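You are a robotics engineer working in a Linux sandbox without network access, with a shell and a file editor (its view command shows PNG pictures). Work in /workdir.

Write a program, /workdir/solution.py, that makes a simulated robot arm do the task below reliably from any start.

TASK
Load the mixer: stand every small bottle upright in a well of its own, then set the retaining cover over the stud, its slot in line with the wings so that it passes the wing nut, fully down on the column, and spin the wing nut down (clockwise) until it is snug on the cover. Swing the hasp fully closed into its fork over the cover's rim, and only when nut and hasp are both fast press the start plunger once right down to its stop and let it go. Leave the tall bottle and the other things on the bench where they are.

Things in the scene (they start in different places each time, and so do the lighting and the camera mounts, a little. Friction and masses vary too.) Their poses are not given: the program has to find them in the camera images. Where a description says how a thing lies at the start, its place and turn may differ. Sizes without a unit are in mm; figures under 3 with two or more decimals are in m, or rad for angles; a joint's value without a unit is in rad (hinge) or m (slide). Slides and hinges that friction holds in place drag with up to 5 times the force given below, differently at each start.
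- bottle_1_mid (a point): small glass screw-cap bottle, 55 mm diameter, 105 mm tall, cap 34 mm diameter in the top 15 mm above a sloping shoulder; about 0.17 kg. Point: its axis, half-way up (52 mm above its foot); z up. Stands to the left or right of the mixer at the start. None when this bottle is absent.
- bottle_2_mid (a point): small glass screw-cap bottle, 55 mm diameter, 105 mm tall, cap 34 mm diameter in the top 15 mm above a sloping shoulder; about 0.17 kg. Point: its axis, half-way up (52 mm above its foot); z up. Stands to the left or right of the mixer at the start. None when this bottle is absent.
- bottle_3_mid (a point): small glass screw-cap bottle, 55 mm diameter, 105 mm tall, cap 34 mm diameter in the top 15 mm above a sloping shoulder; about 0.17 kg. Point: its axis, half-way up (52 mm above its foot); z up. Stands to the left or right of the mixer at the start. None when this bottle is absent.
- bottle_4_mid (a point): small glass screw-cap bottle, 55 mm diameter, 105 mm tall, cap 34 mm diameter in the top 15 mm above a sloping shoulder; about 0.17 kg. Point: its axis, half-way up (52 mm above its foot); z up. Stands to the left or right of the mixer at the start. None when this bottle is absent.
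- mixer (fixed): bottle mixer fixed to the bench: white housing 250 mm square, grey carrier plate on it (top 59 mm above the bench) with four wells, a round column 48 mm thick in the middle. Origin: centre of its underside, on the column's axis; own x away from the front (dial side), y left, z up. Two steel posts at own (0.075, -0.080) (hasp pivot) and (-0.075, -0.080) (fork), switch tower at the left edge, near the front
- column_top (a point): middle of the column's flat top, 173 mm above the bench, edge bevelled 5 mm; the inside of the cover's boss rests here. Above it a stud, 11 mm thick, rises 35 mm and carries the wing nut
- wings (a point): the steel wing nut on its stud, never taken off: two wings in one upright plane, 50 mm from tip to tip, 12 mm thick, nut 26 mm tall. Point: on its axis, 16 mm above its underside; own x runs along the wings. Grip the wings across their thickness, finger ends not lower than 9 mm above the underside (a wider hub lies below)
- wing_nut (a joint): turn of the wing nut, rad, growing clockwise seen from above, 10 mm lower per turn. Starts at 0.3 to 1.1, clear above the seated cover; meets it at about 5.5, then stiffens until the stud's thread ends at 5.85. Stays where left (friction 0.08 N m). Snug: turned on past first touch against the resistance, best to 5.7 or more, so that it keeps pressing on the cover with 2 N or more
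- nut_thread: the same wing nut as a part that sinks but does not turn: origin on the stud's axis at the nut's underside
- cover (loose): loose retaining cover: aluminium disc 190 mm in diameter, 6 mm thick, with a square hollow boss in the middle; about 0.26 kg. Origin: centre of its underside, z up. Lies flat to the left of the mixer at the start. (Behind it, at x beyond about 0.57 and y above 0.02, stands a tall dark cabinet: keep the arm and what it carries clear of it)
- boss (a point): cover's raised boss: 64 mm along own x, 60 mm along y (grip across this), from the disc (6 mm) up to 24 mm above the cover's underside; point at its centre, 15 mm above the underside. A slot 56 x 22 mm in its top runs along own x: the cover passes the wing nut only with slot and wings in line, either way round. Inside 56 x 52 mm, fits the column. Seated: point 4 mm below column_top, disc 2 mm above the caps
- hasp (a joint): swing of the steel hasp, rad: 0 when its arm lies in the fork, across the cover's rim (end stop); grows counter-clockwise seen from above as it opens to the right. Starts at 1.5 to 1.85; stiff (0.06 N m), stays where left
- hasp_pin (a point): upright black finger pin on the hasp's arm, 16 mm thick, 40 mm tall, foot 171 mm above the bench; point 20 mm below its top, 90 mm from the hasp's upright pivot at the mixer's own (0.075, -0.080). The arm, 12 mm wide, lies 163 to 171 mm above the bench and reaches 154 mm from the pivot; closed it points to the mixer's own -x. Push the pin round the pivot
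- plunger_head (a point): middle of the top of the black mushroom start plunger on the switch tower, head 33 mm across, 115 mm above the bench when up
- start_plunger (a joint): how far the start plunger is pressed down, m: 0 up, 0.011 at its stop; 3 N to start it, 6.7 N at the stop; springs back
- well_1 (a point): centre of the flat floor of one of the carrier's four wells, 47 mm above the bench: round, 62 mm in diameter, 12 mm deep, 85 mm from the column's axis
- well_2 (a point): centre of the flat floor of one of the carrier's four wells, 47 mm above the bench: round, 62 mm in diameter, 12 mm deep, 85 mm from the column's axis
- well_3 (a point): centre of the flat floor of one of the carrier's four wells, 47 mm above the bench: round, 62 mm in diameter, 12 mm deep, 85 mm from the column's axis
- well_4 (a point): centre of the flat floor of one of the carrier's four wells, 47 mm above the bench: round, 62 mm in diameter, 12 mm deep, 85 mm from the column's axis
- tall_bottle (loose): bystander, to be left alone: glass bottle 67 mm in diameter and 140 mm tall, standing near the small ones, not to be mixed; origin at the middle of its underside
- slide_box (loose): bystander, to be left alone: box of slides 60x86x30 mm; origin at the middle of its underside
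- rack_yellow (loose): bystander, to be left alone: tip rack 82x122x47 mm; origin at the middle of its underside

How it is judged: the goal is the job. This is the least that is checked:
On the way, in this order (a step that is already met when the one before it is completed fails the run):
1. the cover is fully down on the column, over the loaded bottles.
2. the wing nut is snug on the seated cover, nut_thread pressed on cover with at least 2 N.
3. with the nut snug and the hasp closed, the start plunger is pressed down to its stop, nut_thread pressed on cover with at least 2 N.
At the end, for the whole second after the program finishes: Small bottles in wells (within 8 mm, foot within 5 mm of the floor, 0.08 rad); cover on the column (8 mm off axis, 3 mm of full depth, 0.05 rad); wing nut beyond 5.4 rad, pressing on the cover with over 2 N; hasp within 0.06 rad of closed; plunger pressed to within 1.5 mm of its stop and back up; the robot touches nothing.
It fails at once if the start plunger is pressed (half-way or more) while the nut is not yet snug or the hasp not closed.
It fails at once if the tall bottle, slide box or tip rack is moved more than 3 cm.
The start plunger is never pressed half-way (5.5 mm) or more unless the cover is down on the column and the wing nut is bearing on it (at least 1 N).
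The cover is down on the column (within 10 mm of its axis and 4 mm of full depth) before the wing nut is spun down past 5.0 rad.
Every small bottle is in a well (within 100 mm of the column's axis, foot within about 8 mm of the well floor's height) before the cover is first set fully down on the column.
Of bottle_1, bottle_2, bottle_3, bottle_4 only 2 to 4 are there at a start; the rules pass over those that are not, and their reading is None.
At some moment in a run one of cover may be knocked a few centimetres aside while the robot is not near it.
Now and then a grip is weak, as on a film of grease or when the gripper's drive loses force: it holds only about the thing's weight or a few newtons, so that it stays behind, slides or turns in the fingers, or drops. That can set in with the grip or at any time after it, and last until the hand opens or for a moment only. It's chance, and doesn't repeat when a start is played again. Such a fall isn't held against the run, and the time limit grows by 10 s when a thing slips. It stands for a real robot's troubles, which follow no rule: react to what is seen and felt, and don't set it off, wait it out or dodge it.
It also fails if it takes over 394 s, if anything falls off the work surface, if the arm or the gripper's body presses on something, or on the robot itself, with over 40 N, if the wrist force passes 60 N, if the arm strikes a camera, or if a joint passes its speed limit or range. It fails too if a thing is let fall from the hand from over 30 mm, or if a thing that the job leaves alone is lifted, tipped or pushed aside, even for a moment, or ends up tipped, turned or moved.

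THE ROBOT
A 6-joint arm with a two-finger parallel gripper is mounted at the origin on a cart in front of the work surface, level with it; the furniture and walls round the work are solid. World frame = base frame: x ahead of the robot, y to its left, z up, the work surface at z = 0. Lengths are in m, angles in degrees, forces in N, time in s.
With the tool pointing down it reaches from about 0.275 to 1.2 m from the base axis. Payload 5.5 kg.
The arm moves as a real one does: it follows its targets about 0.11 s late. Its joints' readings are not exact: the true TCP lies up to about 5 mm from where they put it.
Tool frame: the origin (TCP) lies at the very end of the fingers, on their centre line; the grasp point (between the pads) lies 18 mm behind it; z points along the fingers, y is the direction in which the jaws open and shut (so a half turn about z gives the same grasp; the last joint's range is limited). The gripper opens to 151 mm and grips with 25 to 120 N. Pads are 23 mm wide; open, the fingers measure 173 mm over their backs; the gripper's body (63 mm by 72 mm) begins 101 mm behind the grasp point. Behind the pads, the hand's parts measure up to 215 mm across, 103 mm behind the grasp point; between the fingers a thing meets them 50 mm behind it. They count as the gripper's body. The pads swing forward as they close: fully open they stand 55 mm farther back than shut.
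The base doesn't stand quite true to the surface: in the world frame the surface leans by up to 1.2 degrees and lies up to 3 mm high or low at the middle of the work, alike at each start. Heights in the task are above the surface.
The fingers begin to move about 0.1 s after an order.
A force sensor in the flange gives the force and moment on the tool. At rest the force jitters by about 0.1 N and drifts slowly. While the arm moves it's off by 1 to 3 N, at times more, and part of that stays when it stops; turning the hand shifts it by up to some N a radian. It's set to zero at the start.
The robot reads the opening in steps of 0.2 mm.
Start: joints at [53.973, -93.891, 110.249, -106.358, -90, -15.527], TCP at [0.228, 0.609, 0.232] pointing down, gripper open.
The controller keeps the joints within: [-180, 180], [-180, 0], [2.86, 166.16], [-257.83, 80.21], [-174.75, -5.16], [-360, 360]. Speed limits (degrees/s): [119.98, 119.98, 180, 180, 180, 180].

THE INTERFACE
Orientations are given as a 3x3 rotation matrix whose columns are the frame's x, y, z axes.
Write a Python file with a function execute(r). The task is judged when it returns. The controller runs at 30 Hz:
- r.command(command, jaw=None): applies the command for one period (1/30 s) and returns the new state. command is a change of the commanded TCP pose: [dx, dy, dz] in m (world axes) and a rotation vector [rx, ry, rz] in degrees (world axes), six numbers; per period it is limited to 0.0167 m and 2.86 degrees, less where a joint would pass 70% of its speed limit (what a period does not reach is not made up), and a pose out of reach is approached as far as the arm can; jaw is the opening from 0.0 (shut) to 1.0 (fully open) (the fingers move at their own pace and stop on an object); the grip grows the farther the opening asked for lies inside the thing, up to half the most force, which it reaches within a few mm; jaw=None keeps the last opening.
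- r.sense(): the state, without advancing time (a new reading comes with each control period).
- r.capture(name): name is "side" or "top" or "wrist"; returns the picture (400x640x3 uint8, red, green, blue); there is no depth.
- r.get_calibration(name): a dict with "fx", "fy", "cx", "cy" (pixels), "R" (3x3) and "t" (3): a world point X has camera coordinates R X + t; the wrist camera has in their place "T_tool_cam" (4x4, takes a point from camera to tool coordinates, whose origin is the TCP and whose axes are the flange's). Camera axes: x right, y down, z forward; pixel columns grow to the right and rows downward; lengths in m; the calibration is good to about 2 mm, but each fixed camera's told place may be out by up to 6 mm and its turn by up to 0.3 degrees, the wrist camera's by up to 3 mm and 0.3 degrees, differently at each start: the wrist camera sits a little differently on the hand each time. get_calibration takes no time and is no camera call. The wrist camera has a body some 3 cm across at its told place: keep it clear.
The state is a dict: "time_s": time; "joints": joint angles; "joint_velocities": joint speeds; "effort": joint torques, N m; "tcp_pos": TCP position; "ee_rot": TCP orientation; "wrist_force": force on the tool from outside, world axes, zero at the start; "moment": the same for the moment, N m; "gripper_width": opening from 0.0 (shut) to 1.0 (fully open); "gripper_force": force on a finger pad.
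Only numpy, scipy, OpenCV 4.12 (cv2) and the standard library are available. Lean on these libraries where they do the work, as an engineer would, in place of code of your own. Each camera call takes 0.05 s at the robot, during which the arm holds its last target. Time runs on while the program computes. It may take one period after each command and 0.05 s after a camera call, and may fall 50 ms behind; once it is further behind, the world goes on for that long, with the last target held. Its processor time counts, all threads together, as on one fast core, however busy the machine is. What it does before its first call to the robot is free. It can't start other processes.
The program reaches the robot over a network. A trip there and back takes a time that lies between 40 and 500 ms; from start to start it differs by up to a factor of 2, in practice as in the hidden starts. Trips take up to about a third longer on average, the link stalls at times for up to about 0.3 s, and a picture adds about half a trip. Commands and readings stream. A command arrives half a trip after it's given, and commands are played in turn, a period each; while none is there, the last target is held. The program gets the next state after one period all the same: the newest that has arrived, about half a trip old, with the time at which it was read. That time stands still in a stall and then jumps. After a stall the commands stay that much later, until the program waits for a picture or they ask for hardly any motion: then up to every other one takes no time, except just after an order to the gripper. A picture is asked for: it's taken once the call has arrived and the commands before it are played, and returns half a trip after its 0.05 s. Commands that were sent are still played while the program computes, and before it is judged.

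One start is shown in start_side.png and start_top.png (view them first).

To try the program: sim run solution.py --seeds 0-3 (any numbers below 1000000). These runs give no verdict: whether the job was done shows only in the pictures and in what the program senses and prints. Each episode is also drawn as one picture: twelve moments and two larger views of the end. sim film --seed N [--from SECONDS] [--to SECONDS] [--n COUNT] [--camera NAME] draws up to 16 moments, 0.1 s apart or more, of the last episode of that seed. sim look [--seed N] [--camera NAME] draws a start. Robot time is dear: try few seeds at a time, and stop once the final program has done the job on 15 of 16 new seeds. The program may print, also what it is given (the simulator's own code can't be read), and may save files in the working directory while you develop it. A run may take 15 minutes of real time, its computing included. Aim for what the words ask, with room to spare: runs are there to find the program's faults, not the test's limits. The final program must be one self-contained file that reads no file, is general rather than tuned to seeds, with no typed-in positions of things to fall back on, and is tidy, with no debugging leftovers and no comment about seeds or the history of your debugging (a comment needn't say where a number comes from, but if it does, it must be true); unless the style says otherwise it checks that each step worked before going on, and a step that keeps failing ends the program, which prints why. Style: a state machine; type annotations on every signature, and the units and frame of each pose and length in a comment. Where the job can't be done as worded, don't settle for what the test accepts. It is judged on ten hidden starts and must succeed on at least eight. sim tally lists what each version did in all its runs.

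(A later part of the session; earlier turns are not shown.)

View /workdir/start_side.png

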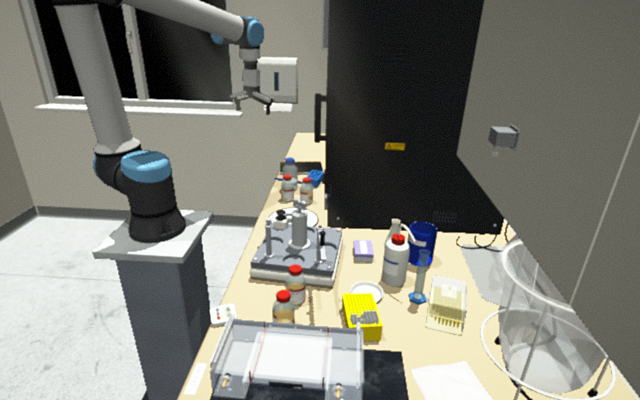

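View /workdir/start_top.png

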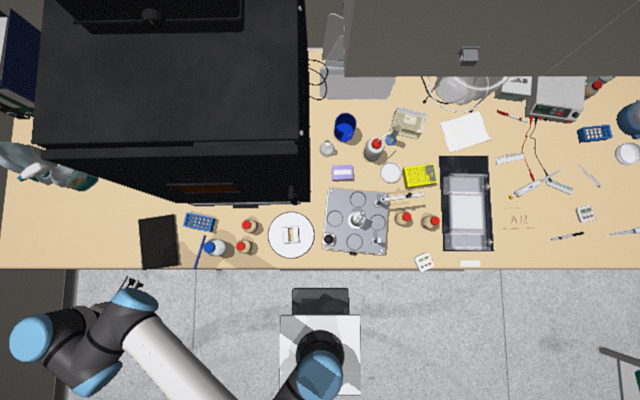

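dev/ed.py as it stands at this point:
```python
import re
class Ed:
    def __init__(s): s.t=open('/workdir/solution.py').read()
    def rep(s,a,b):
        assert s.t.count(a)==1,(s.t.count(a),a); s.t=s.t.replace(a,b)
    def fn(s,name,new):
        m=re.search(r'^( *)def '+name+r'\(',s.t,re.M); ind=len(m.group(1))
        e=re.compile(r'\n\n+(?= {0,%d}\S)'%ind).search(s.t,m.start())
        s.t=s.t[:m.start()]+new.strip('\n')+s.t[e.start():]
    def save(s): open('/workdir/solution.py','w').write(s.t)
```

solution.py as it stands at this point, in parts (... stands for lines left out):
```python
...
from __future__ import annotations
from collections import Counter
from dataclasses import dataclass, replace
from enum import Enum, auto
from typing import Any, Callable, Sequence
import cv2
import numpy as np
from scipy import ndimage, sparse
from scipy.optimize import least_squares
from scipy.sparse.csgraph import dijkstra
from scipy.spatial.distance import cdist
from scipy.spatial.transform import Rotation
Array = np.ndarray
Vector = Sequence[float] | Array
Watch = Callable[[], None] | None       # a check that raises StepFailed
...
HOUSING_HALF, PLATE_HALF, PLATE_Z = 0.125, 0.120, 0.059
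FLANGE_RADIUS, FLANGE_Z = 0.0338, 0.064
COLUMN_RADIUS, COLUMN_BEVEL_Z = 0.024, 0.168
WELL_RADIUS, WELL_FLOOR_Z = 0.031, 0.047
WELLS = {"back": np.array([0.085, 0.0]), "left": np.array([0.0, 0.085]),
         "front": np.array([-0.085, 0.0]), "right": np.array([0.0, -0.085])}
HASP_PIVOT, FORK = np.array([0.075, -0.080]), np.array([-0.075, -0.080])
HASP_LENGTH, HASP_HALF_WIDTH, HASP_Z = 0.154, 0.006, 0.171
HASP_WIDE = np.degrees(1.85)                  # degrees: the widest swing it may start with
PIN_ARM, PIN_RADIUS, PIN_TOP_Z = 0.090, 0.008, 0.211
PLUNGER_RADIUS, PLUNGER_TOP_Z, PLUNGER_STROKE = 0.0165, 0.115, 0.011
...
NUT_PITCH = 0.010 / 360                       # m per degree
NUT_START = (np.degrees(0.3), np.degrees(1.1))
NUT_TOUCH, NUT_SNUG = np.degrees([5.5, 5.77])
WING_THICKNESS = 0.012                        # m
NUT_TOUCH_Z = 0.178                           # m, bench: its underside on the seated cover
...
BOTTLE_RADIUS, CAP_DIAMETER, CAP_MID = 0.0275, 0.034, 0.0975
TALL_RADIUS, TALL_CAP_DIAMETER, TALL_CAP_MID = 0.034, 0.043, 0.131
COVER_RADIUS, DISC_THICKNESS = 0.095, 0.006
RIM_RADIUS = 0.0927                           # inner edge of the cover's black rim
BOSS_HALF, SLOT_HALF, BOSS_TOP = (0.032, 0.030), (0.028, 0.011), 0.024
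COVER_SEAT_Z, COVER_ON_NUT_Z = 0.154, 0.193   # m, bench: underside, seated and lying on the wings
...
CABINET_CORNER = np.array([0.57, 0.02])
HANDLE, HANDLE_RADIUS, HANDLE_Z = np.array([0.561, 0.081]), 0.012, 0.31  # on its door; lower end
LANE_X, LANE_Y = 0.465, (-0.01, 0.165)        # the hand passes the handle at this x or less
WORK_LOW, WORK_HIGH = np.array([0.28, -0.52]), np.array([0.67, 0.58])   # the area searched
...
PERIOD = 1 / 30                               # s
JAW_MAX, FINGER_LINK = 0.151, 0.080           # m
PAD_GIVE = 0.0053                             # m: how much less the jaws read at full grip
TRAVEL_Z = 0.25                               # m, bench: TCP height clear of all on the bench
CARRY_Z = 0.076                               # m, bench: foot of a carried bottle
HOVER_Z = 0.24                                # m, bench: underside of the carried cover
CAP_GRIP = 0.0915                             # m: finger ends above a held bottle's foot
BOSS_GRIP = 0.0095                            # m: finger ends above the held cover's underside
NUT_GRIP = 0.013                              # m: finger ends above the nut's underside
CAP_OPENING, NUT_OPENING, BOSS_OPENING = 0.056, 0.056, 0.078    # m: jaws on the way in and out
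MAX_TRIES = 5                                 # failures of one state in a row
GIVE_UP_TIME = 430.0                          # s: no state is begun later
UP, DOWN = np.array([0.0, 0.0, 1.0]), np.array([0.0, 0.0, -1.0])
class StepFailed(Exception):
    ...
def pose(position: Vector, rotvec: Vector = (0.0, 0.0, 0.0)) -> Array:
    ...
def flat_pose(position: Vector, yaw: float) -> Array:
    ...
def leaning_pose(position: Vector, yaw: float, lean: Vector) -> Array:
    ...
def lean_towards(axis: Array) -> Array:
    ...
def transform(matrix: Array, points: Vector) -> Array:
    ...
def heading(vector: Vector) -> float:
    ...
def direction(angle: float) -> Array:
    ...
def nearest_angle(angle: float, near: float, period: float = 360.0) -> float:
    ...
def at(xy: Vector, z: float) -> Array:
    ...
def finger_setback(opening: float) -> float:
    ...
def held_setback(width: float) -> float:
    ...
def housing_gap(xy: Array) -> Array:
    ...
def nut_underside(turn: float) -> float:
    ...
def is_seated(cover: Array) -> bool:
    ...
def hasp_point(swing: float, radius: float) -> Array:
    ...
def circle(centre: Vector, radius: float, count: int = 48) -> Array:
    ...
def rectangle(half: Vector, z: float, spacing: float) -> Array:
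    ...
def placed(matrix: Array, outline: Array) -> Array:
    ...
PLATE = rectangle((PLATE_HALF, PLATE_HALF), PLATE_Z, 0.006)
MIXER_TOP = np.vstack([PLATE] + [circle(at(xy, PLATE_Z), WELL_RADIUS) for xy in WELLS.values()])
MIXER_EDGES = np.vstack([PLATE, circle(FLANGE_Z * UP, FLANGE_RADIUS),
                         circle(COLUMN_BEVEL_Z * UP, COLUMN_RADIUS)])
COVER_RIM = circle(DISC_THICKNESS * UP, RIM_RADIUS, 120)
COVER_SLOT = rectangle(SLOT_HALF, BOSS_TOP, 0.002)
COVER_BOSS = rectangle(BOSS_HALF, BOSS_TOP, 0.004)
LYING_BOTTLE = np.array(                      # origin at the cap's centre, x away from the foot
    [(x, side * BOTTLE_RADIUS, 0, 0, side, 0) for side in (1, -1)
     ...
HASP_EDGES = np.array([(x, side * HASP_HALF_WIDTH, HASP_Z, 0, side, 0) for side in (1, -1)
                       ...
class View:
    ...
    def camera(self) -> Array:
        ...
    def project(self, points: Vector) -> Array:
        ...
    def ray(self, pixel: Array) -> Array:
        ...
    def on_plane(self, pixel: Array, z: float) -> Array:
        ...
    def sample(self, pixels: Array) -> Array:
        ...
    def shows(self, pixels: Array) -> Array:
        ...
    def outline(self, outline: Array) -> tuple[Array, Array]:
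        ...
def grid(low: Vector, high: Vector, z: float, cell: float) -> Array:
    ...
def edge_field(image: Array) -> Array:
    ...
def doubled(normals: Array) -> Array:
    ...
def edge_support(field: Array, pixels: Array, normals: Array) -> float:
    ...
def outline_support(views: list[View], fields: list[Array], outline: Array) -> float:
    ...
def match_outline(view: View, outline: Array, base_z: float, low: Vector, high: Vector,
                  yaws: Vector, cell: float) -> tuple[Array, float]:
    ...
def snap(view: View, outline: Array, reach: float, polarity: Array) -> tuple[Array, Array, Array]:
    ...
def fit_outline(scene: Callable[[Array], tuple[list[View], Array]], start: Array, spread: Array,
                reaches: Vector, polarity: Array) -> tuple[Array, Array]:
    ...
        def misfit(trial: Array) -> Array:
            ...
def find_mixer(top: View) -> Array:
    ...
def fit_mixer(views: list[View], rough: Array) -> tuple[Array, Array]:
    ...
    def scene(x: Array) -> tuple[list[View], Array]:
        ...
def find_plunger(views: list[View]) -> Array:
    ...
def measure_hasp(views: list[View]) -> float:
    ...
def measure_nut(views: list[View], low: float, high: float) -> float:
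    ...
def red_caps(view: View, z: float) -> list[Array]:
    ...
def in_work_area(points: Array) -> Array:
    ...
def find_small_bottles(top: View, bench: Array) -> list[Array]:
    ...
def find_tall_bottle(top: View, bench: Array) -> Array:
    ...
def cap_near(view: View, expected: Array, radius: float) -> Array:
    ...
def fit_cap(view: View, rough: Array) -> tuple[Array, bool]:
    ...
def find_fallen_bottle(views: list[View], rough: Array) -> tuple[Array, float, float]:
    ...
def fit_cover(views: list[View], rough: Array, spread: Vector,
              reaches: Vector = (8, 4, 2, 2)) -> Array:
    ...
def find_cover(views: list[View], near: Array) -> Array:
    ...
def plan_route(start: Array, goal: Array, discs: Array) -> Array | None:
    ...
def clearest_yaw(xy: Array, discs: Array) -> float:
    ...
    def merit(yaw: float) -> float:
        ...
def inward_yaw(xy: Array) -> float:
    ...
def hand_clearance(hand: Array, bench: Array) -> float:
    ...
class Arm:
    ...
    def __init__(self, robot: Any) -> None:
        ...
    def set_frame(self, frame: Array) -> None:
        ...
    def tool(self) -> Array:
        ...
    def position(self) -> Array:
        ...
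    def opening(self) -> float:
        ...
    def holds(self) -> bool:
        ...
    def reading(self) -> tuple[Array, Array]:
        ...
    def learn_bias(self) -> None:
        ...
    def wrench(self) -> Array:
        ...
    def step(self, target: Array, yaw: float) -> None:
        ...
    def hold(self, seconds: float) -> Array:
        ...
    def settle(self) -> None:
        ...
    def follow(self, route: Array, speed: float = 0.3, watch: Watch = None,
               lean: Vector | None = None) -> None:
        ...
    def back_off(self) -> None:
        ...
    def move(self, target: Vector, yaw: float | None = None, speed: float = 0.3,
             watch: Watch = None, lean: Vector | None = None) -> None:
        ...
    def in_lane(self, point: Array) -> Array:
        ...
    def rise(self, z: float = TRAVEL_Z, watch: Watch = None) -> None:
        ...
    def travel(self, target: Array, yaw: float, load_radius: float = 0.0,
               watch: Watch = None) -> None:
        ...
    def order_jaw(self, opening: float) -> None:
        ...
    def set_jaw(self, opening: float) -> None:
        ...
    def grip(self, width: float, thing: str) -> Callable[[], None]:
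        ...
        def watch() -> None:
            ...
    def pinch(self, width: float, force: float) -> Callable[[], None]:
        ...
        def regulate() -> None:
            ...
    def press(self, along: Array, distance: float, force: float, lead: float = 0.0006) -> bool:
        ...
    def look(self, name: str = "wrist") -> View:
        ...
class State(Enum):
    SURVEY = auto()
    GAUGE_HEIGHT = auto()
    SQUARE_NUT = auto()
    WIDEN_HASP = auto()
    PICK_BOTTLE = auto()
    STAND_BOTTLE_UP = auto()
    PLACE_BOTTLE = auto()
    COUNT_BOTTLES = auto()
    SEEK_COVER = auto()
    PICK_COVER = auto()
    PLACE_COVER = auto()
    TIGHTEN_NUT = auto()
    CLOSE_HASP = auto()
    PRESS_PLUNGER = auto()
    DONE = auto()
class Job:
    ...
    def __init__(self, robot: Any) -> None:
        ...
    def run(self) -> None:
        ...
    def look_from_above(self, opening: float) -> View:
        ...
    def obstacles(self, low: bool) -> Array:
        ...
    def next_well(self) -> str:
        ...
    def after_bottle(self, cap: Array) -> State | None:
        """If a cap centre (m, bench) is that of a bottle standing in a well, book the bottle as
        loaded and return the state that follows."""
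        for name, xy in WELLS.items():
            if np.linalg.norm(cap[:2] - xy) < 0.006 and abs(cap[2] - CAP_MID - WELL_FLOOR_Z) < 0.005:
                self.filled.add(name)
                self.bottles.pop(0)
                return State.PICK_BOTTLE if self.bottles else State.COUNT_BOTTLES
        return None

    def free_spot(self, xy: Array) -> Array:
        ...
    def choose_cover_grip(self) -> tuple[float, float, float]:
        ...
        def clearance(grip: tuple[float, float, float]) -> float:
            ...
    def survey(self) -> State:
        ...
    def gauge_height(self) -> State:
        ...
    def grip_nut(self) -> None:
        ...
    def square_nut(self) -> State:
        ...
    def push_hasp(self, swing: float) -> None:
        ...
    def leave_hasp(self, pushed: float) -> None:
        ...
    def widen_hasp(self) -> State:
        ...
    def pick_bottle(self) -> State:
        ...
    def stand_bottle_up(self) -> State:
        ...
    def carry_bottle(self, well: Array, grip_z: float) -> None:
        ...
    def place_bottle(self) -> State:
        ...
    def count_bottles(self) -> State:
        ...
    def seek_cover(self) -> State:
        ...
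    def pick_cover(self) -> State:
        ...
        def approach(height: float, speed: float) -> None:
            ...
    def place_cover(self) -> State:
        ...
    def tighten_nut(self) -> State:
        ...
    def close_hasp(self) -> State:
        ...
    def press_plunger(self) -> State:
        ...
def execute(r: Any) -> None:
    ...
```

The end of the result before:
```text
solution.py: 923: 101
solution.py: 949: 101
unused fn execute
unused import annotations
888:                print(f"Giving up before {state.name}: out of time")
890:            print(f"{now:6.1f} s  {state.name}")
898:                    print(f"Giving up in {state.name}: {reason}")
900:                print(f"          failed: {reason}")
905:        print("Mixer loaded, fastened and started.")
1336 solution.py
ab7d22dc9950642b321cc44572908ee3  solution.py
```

```bash
cd /workdir && sed -n '923p;949p' solution.py; sim --help 2>&1 | head -30; nproc
```

```text
                 (*self.tall, TALL_RADIUS + 0.004), (*transform(to_bench, at(HANDLE, 0))[:2], 0.045)]
            if np.linalg.norm(cap[:2] - xy) < 0.006 and abs(cap[2] - CAP_MID - WELL_FLOOR_Z) < 0.005:
usage: sim [-h] {run,look,film,tally} ...

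positional arguments:
  {run,look,film,tally}

options:
  -h, --help            show this help message and exit
4
```

```bash
cd /workdir && python3 - <<'EOF'
import sys; sys.path.insert(0,'dev')
from ed import Ed
e=Ed()
e.rep('''(*self.tall, TALL_RADIUS + 0.004), (*transform(to_bench''','''(*self.tall, TALL_RADIUS + 0.004),
                 (*transform(to_bench''')
e.rep('''            if np.linalg.norm(cap[:2] - xy) < 0.006 and abs(cap[2] - CAP_MID - WELL_FLOOR_Z) < 0.005:
''','''            foot = cap - CAP_MID * UP
            if np.linalg.norm(foot[:2] - xy) < 0.006 and abs(foot[2] - WELL_FLOOR_Z) < 0.005:
''')
e.rep('''        for name, xy in WELLS.items():
            foot = cap - CAP_MID * UP
''','''        foot = cap - CAP_MID * UP
        for name, xy in WELLS.items():
''')
e.save()
EOF
md5sum solution.py; mkdir -p dev/final
cat > dev/fin.sh <<'EOF'
cd /workdir; for s in "$@"; do sim run solution.py --seeds $s > dev/final/$s.txt 2>&1 & done; wait; for s in "$@"; do cat dev/final/$s.txt; done
EOF
bash dev/fin.sh 200 201 202 203
```

```text
982f4b51523f3a337f186cb18a64d870  solution.py
seed 200: ran (214.79 s, 1.01 s of it while the program computed)
  peaks (forces smoothed over 0.04 s; joint_speed as a share of its limit): {'wrist_N': 23.89, 'joint_speed': 0.47}
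  printed:
       0.0 s  SURVEY
      17.0 s  GAUGE_HEIGHT
      22.5 s  SQUARE_NUT
      28.0 s  WIDEN_HASP
      34.5 s  PICK_BOTTLE
              failed: no firm grip on the bottle
      42.7 s  COUNT_BOTTLES
      48.9 s  PICK_BOTTLE
      57.2 s  PLACE_BOTTLE
      69.5 s  PICK_BOTTLE
      77.2 s  PLACE_BOTTLE
      91.8 s  PICK_BOTTLE
      99.0 s  PLACE_BOTTLE
     113.6 s  PICK_BOTTLE
     122.9 s  PLACE_BOTTLE
     136.5 s  COUNT_BOTTLES
     141.9 s  SEEK_COVER
     142.9 s  PICK_COVER
     152.7 s  PLACE_COVER
     171.6 s  TIGHTEN_NUT
     187.9 s  CLOSE_HASP
     201.3 s  PRESS_PLUNGER
    Mixer loaded, fastened and started.
seed 200 drawn, picture: /workdir/pics/film_40_200.png
1 run
seed 201: ran (202.23 s, 1.23 s of it while the program computed)
  peaks (forces smoothed over 0.04 s; joint_speed as a share of its limit): {'wrist_N': 24.1, 'joint_speed': 0.47}
  printed:
       0.0 s  SURVEY
      17.2 s  GAUGE_HEIGHT
      23.0 s  SQUARE_NUT
      28.5 s  PICK_BOTTLE
      35.6 s  PLACE_BOTTLE
      48.8 s  PICK_BOTTLE
      55.4 s  PLACE_BOTTLE
      67.3 s  PICK_BOTTLE
      75.0 s  PLACE_BOTTLE
      89.5 s  PICK_BOTTLE
      98.4 s  PLACE_BOTTLE
     111.7 s  COUNT_BOTTLES
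     117.1 s  SEEK_COVER
     118.2 s  PICK_COVER
     129.4 s  PICK_COVER
     139.4 s  PLACE_COVER
     159.3 s  TIGHTEN_NUT
     175.5 s  CLOSE_HASP
     188.9 s  PRESS_PLUNGER
    Mixer loaded, fastened and started.
seed 201 drawn, picture: /workdir/pics/film_39_201.png
1 run
seed 202: ran (181.95 s, 1.06 s of it while the program computed)
  peaks (forces smoothed over 0.04 s; joint_speed as a share of its limit): {'wrist_N': 24.2, 'joint_speed': 0.46}
  printed:
       0.0 s  SURVEY
      18.8 s  GAUGE_HEIGHT
      25.7 s  SQUARE_NUT
      31.4 s  PICK_BOTTLE
      39.8 s  PLACE_BOTTLE
      54.2 s  PICK_BOTTLE
      62.9 s  PLACE_BOTTLE
      78.3 s  COUNT_BOTTLES
      84.0 s  SEEK_COVER
      85.3 s  PICK_COVER
      96.4 s  PLACE_COVER
              failed: the cover has slipped
      98.6 s  SEEK_COVER
     103.0 s  PICK_COVER
     113.9 s  PLACE_COVER
     136.3 s  TIGHTEN_NUT
     153.6 s  CLOSE_HASP
     167.7 s  PRESS_PLUNGER
    Mixer loaded, fastened and started.
seed 202 drawn, picture: /workdir/pics/film_41_202.png
1 run
seed 203: ran (179.9 s, 0.97 s of it while the program computed)
  peaks (forces smoothed over 0.04 s; joint_speed as a share of its limit): {'wrist_N': 23.67, 'joint_speed': 0.47}
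  printed:
       0.0 s  SURVEY
      18.9 s  GAUGE_HEIGHT
      24.3 s  SQUARE_NUT
      30.1 s  PICK_BOTTLE
      38.4 s  PLACE_BOTTLE
              failed: the bottle has slipped
      39.5 s  COUNT_BOTTLES
      45.8 s  PICK_BOTTLE
      54.5 s  PLACE_BOTTLE
      69.9 s  PICK_BOTTLE
      77.4 s  PLACE_BOTTLE
      91.8 s  COUNT_BOTTLES
      97.4 s  SEEK_COVER
      98.8 s  PICK_COVER
     110.2 s  PLACE_COVER
     133.9 s  TIGHTEN_NUT
     151.3 s  CLOSE_HASP
     165.8 s  PRESS_PLUNGER
    Mixer loaded, fastened and started.
seed 203 drawn, picture: /workdir/pics/film_38_203.png
1 run
```

View /workdir/pics/film_40_200.png

View /workdir/pics/film_39_201.png

View /workdir/pics/film_41_202.png

View /workdir/pics/film_38_203.png

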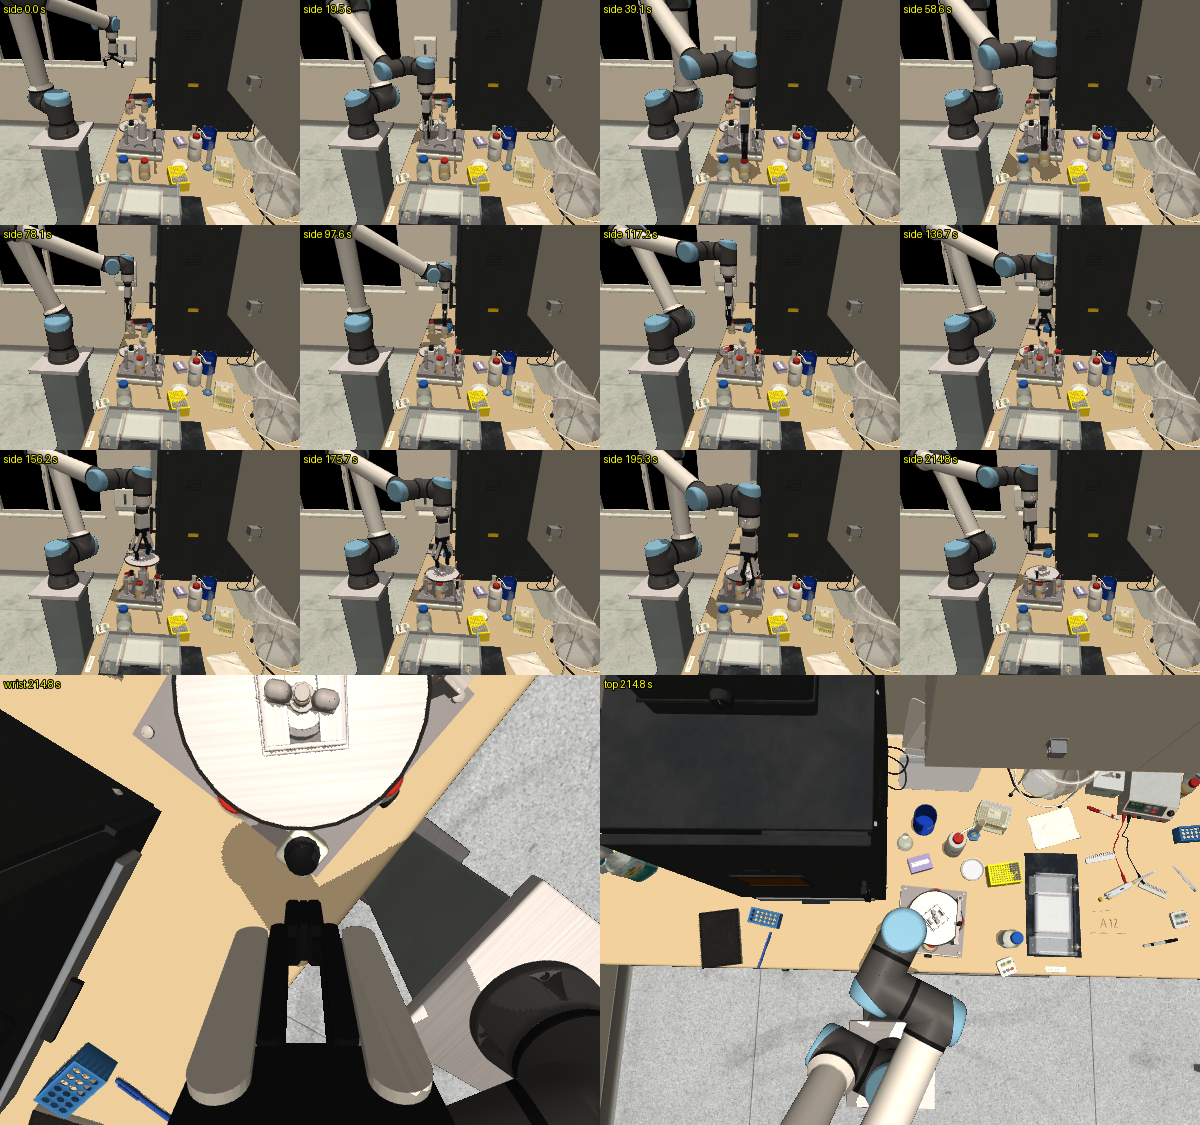

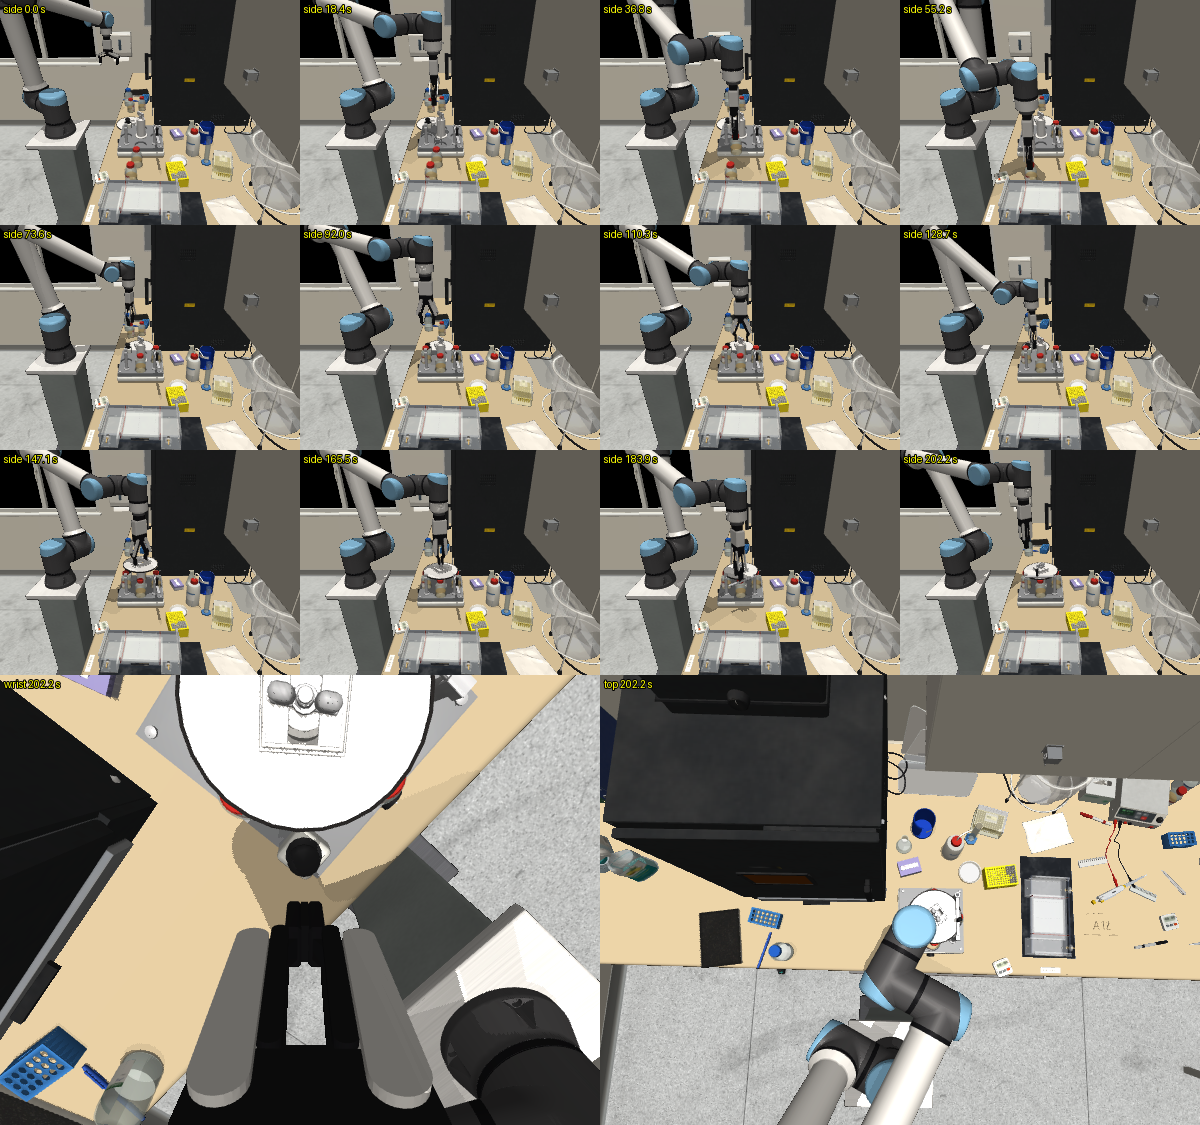

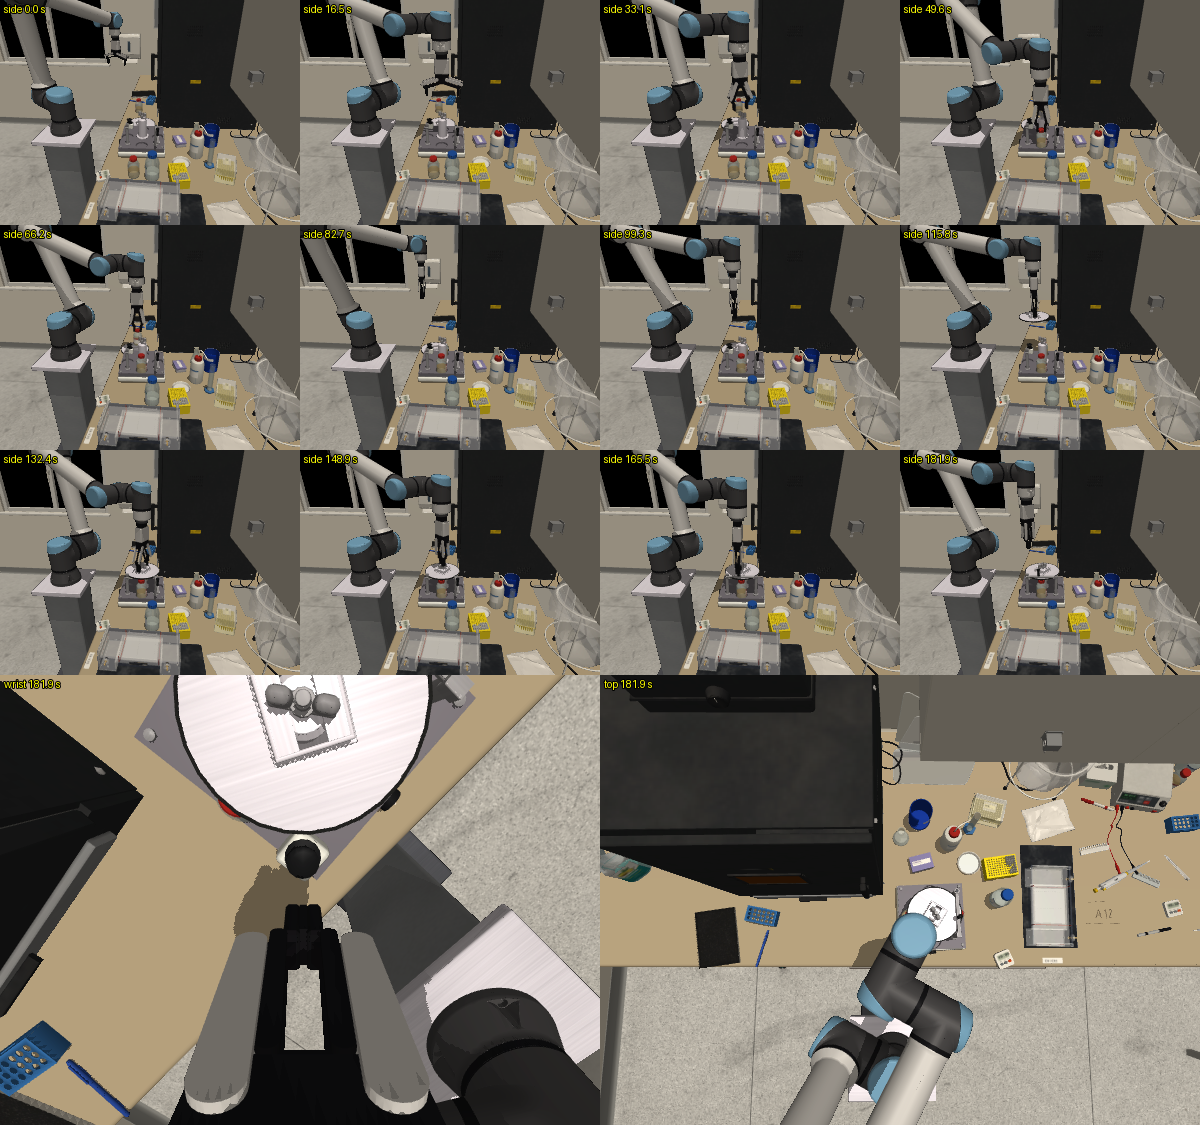

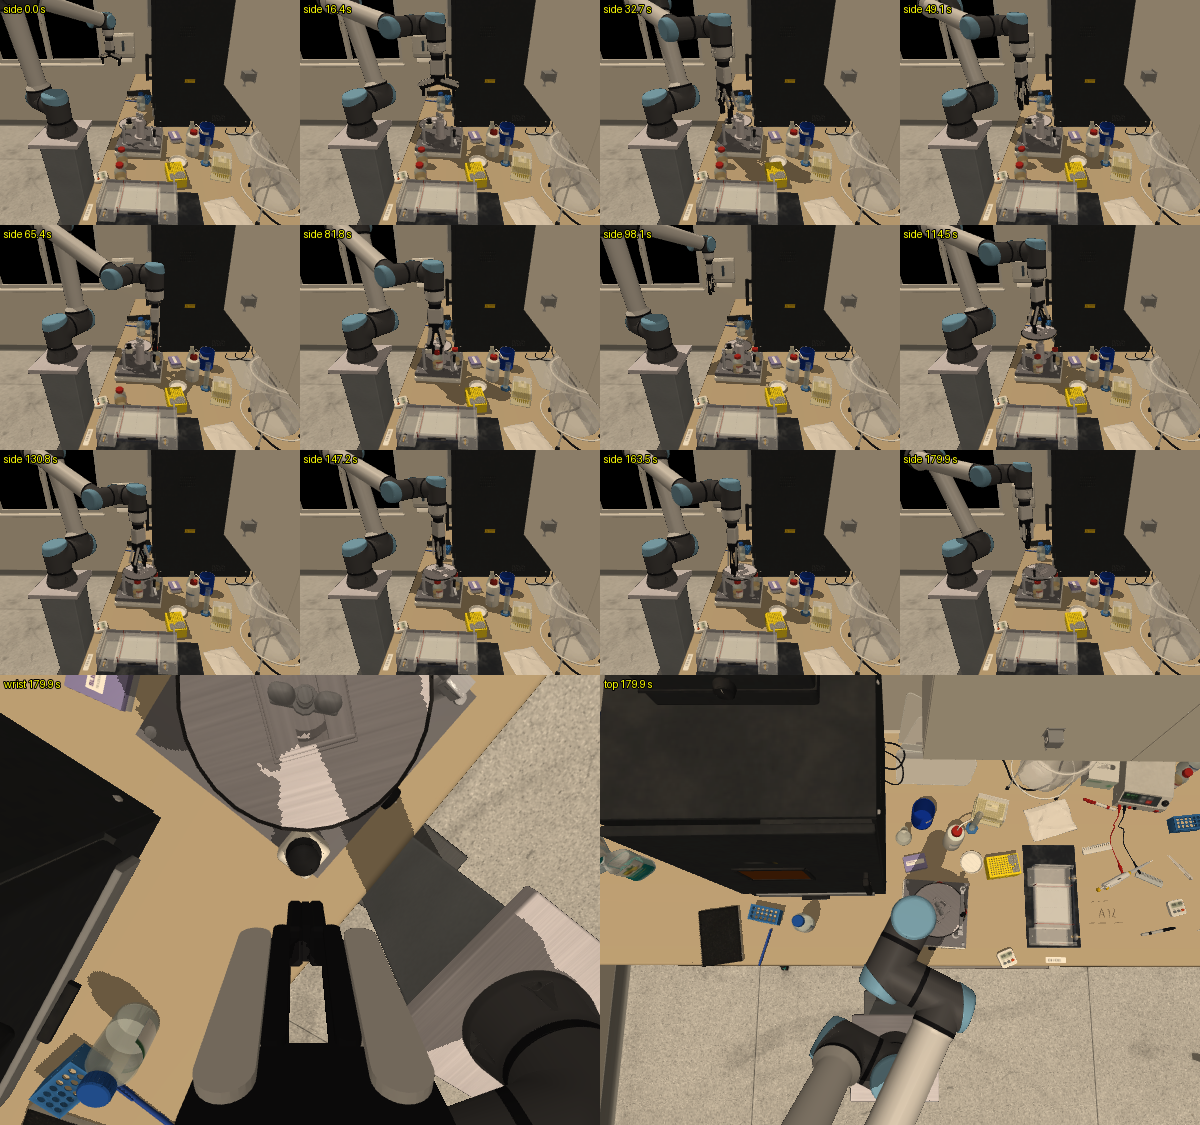

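```bash
cd /workdir && bash dev/fin.sh 204 205 206 207 >/dev/null; bash dev/fin.sh 208 209 210 211 > /dev/null; cat dev/final/20[4-9].txt dev/final/21[01].txt | grep -B1 -E "^seed|peaks|failed|Giving|Mixer|STAND|WIDEN" | grep -v "^--"; grep -c PICK_COVER dev/final/*.txt
```

```text
seed 204: ran (186.37 s, 1.06 s of it while the program computed)
  peaks (forces smoothed over 0.04 s; joint_speed as a share of its limit): {'wrist_N': 24.69, 'joint_speed': 0.45}
     172.2 s  PRESS_PLUNGER
    Mixer loaded, fastened and started.
seed 204 drawn, picture: /workdir/pics/film_44_204.png
1 run
seed 205: ran (221.72 s, 1.02 s of it while the program computed)
  peaks (forces smoothed over 0.04 s; joint_speed as a share of its limit): {'wrist_N': 23.34, 'joint_speed': 0.47}
      24.8 s  SQUARE_NUT
      30.4 s  WIDEN_HASP
     207.9 s  PRESS_PLUNGER
    Mixer loaded, fastened and started.
seed 205 drawn, picture: /workdir/pics/film_42_205.png
1 run
seed 206: ran (207.12 s, 1.03 s of it while the program computed)
  peaks (forces smoothed over 0.04 s; joint_speed as a share of its limit): {'wrist_N': 24.11, 'joint_speed': 0.48}
     193.6 s  PRESS_PLUNGER
    Mixer loaded, fastened and started.
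seed 206 drawn, picture: /workdir/pics/film_45_206.png
1 run
seed 207: ran (223.28 s, 1.12 s of it while the program computed)
  peaks (forces smoothed over 0.04 s; joint_speed as a share of its limit): {'wrist_N': 24.4, 'joint_speed': 0.47}
      83.5 s  PLACE_BOTTLE
              failed: the bottle has slipped
     209.3 s  PRESS_PLUNGER
    Mixer loaded, fastened and started.
seed 207 drawn, picture: /workdir/pics/film_43_207.png
1 run
seed 208: ran (196.37 s, 0.97 s of it while the program computed)
  peaks (forces smoothed over 0.04 s; joint_speed as a share of its limit): {'wrist_N': 24.66, 'joint_speed': 0.47}
     182.9 s  PRESS_PLUNGER
    Mixer loaded, fastened and started.
seed 208 drawn, picture: /workdir/pics/film_47_208.png
1 run
seed 209: ran (195.55 s, 1.08 s of it while the program computed)
  peaks (forces smoothed over 0.04 s; joint_speed as a share of its limit): {'wrist_N': 24.5, 'joint_speed': 0.44}
      24.9 s  SQUARE_NUT
      30.1 s  WIDEN_HASP
     115.4 s  PLACE_COVER
              failed: the cover has slipped
     182.1 s  PRESS_PLUNGER
    Mixer loaded, fastened and started.
seed 209 drawn, picture: /workdir/pics/film_49_209.png
1 run
seed 210: ran (164.1 s, 0.95 s of it while the program computed)
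  peaks (forces smoothed over 0.04 s; joint_speed as a share of its limit): {'wrist_N': 25.04, 'joint_speed': 0.44}
     150.2 s  PRESS_PLUNGER
    Mixer loaded, fastened and started.
seed 210 drawn, picture: /workdir/pics/film_46_210.png
1 run
seed 211: ran (148.84 s, 0.94 s of it while the program computed)
  peaks (forces smoothed over 0.04 s; joint_speed as a share of its limit): {'wrist_N': 24.33, 'joint_speed': 0.47}
     135.3 s  PRESS_PLUNGER
    Mixer loaded, fastened and started.
seed 211 drawn, picture: /workdir/pics/film_48_211.png
dev/final/200.txt:1
dev/final/201.txt:2
dev/final/202.txt:2
dev/final/203.txt:1
dev/final/204.txt:1
dev/final/205.txt:2
dev/final/206.txt:2
dev/final/207.txt:1
dev/final/208.txt:1
dev/final/209.txt:2
dev/final/210.txt:1
dev/final/211.txt:1
```

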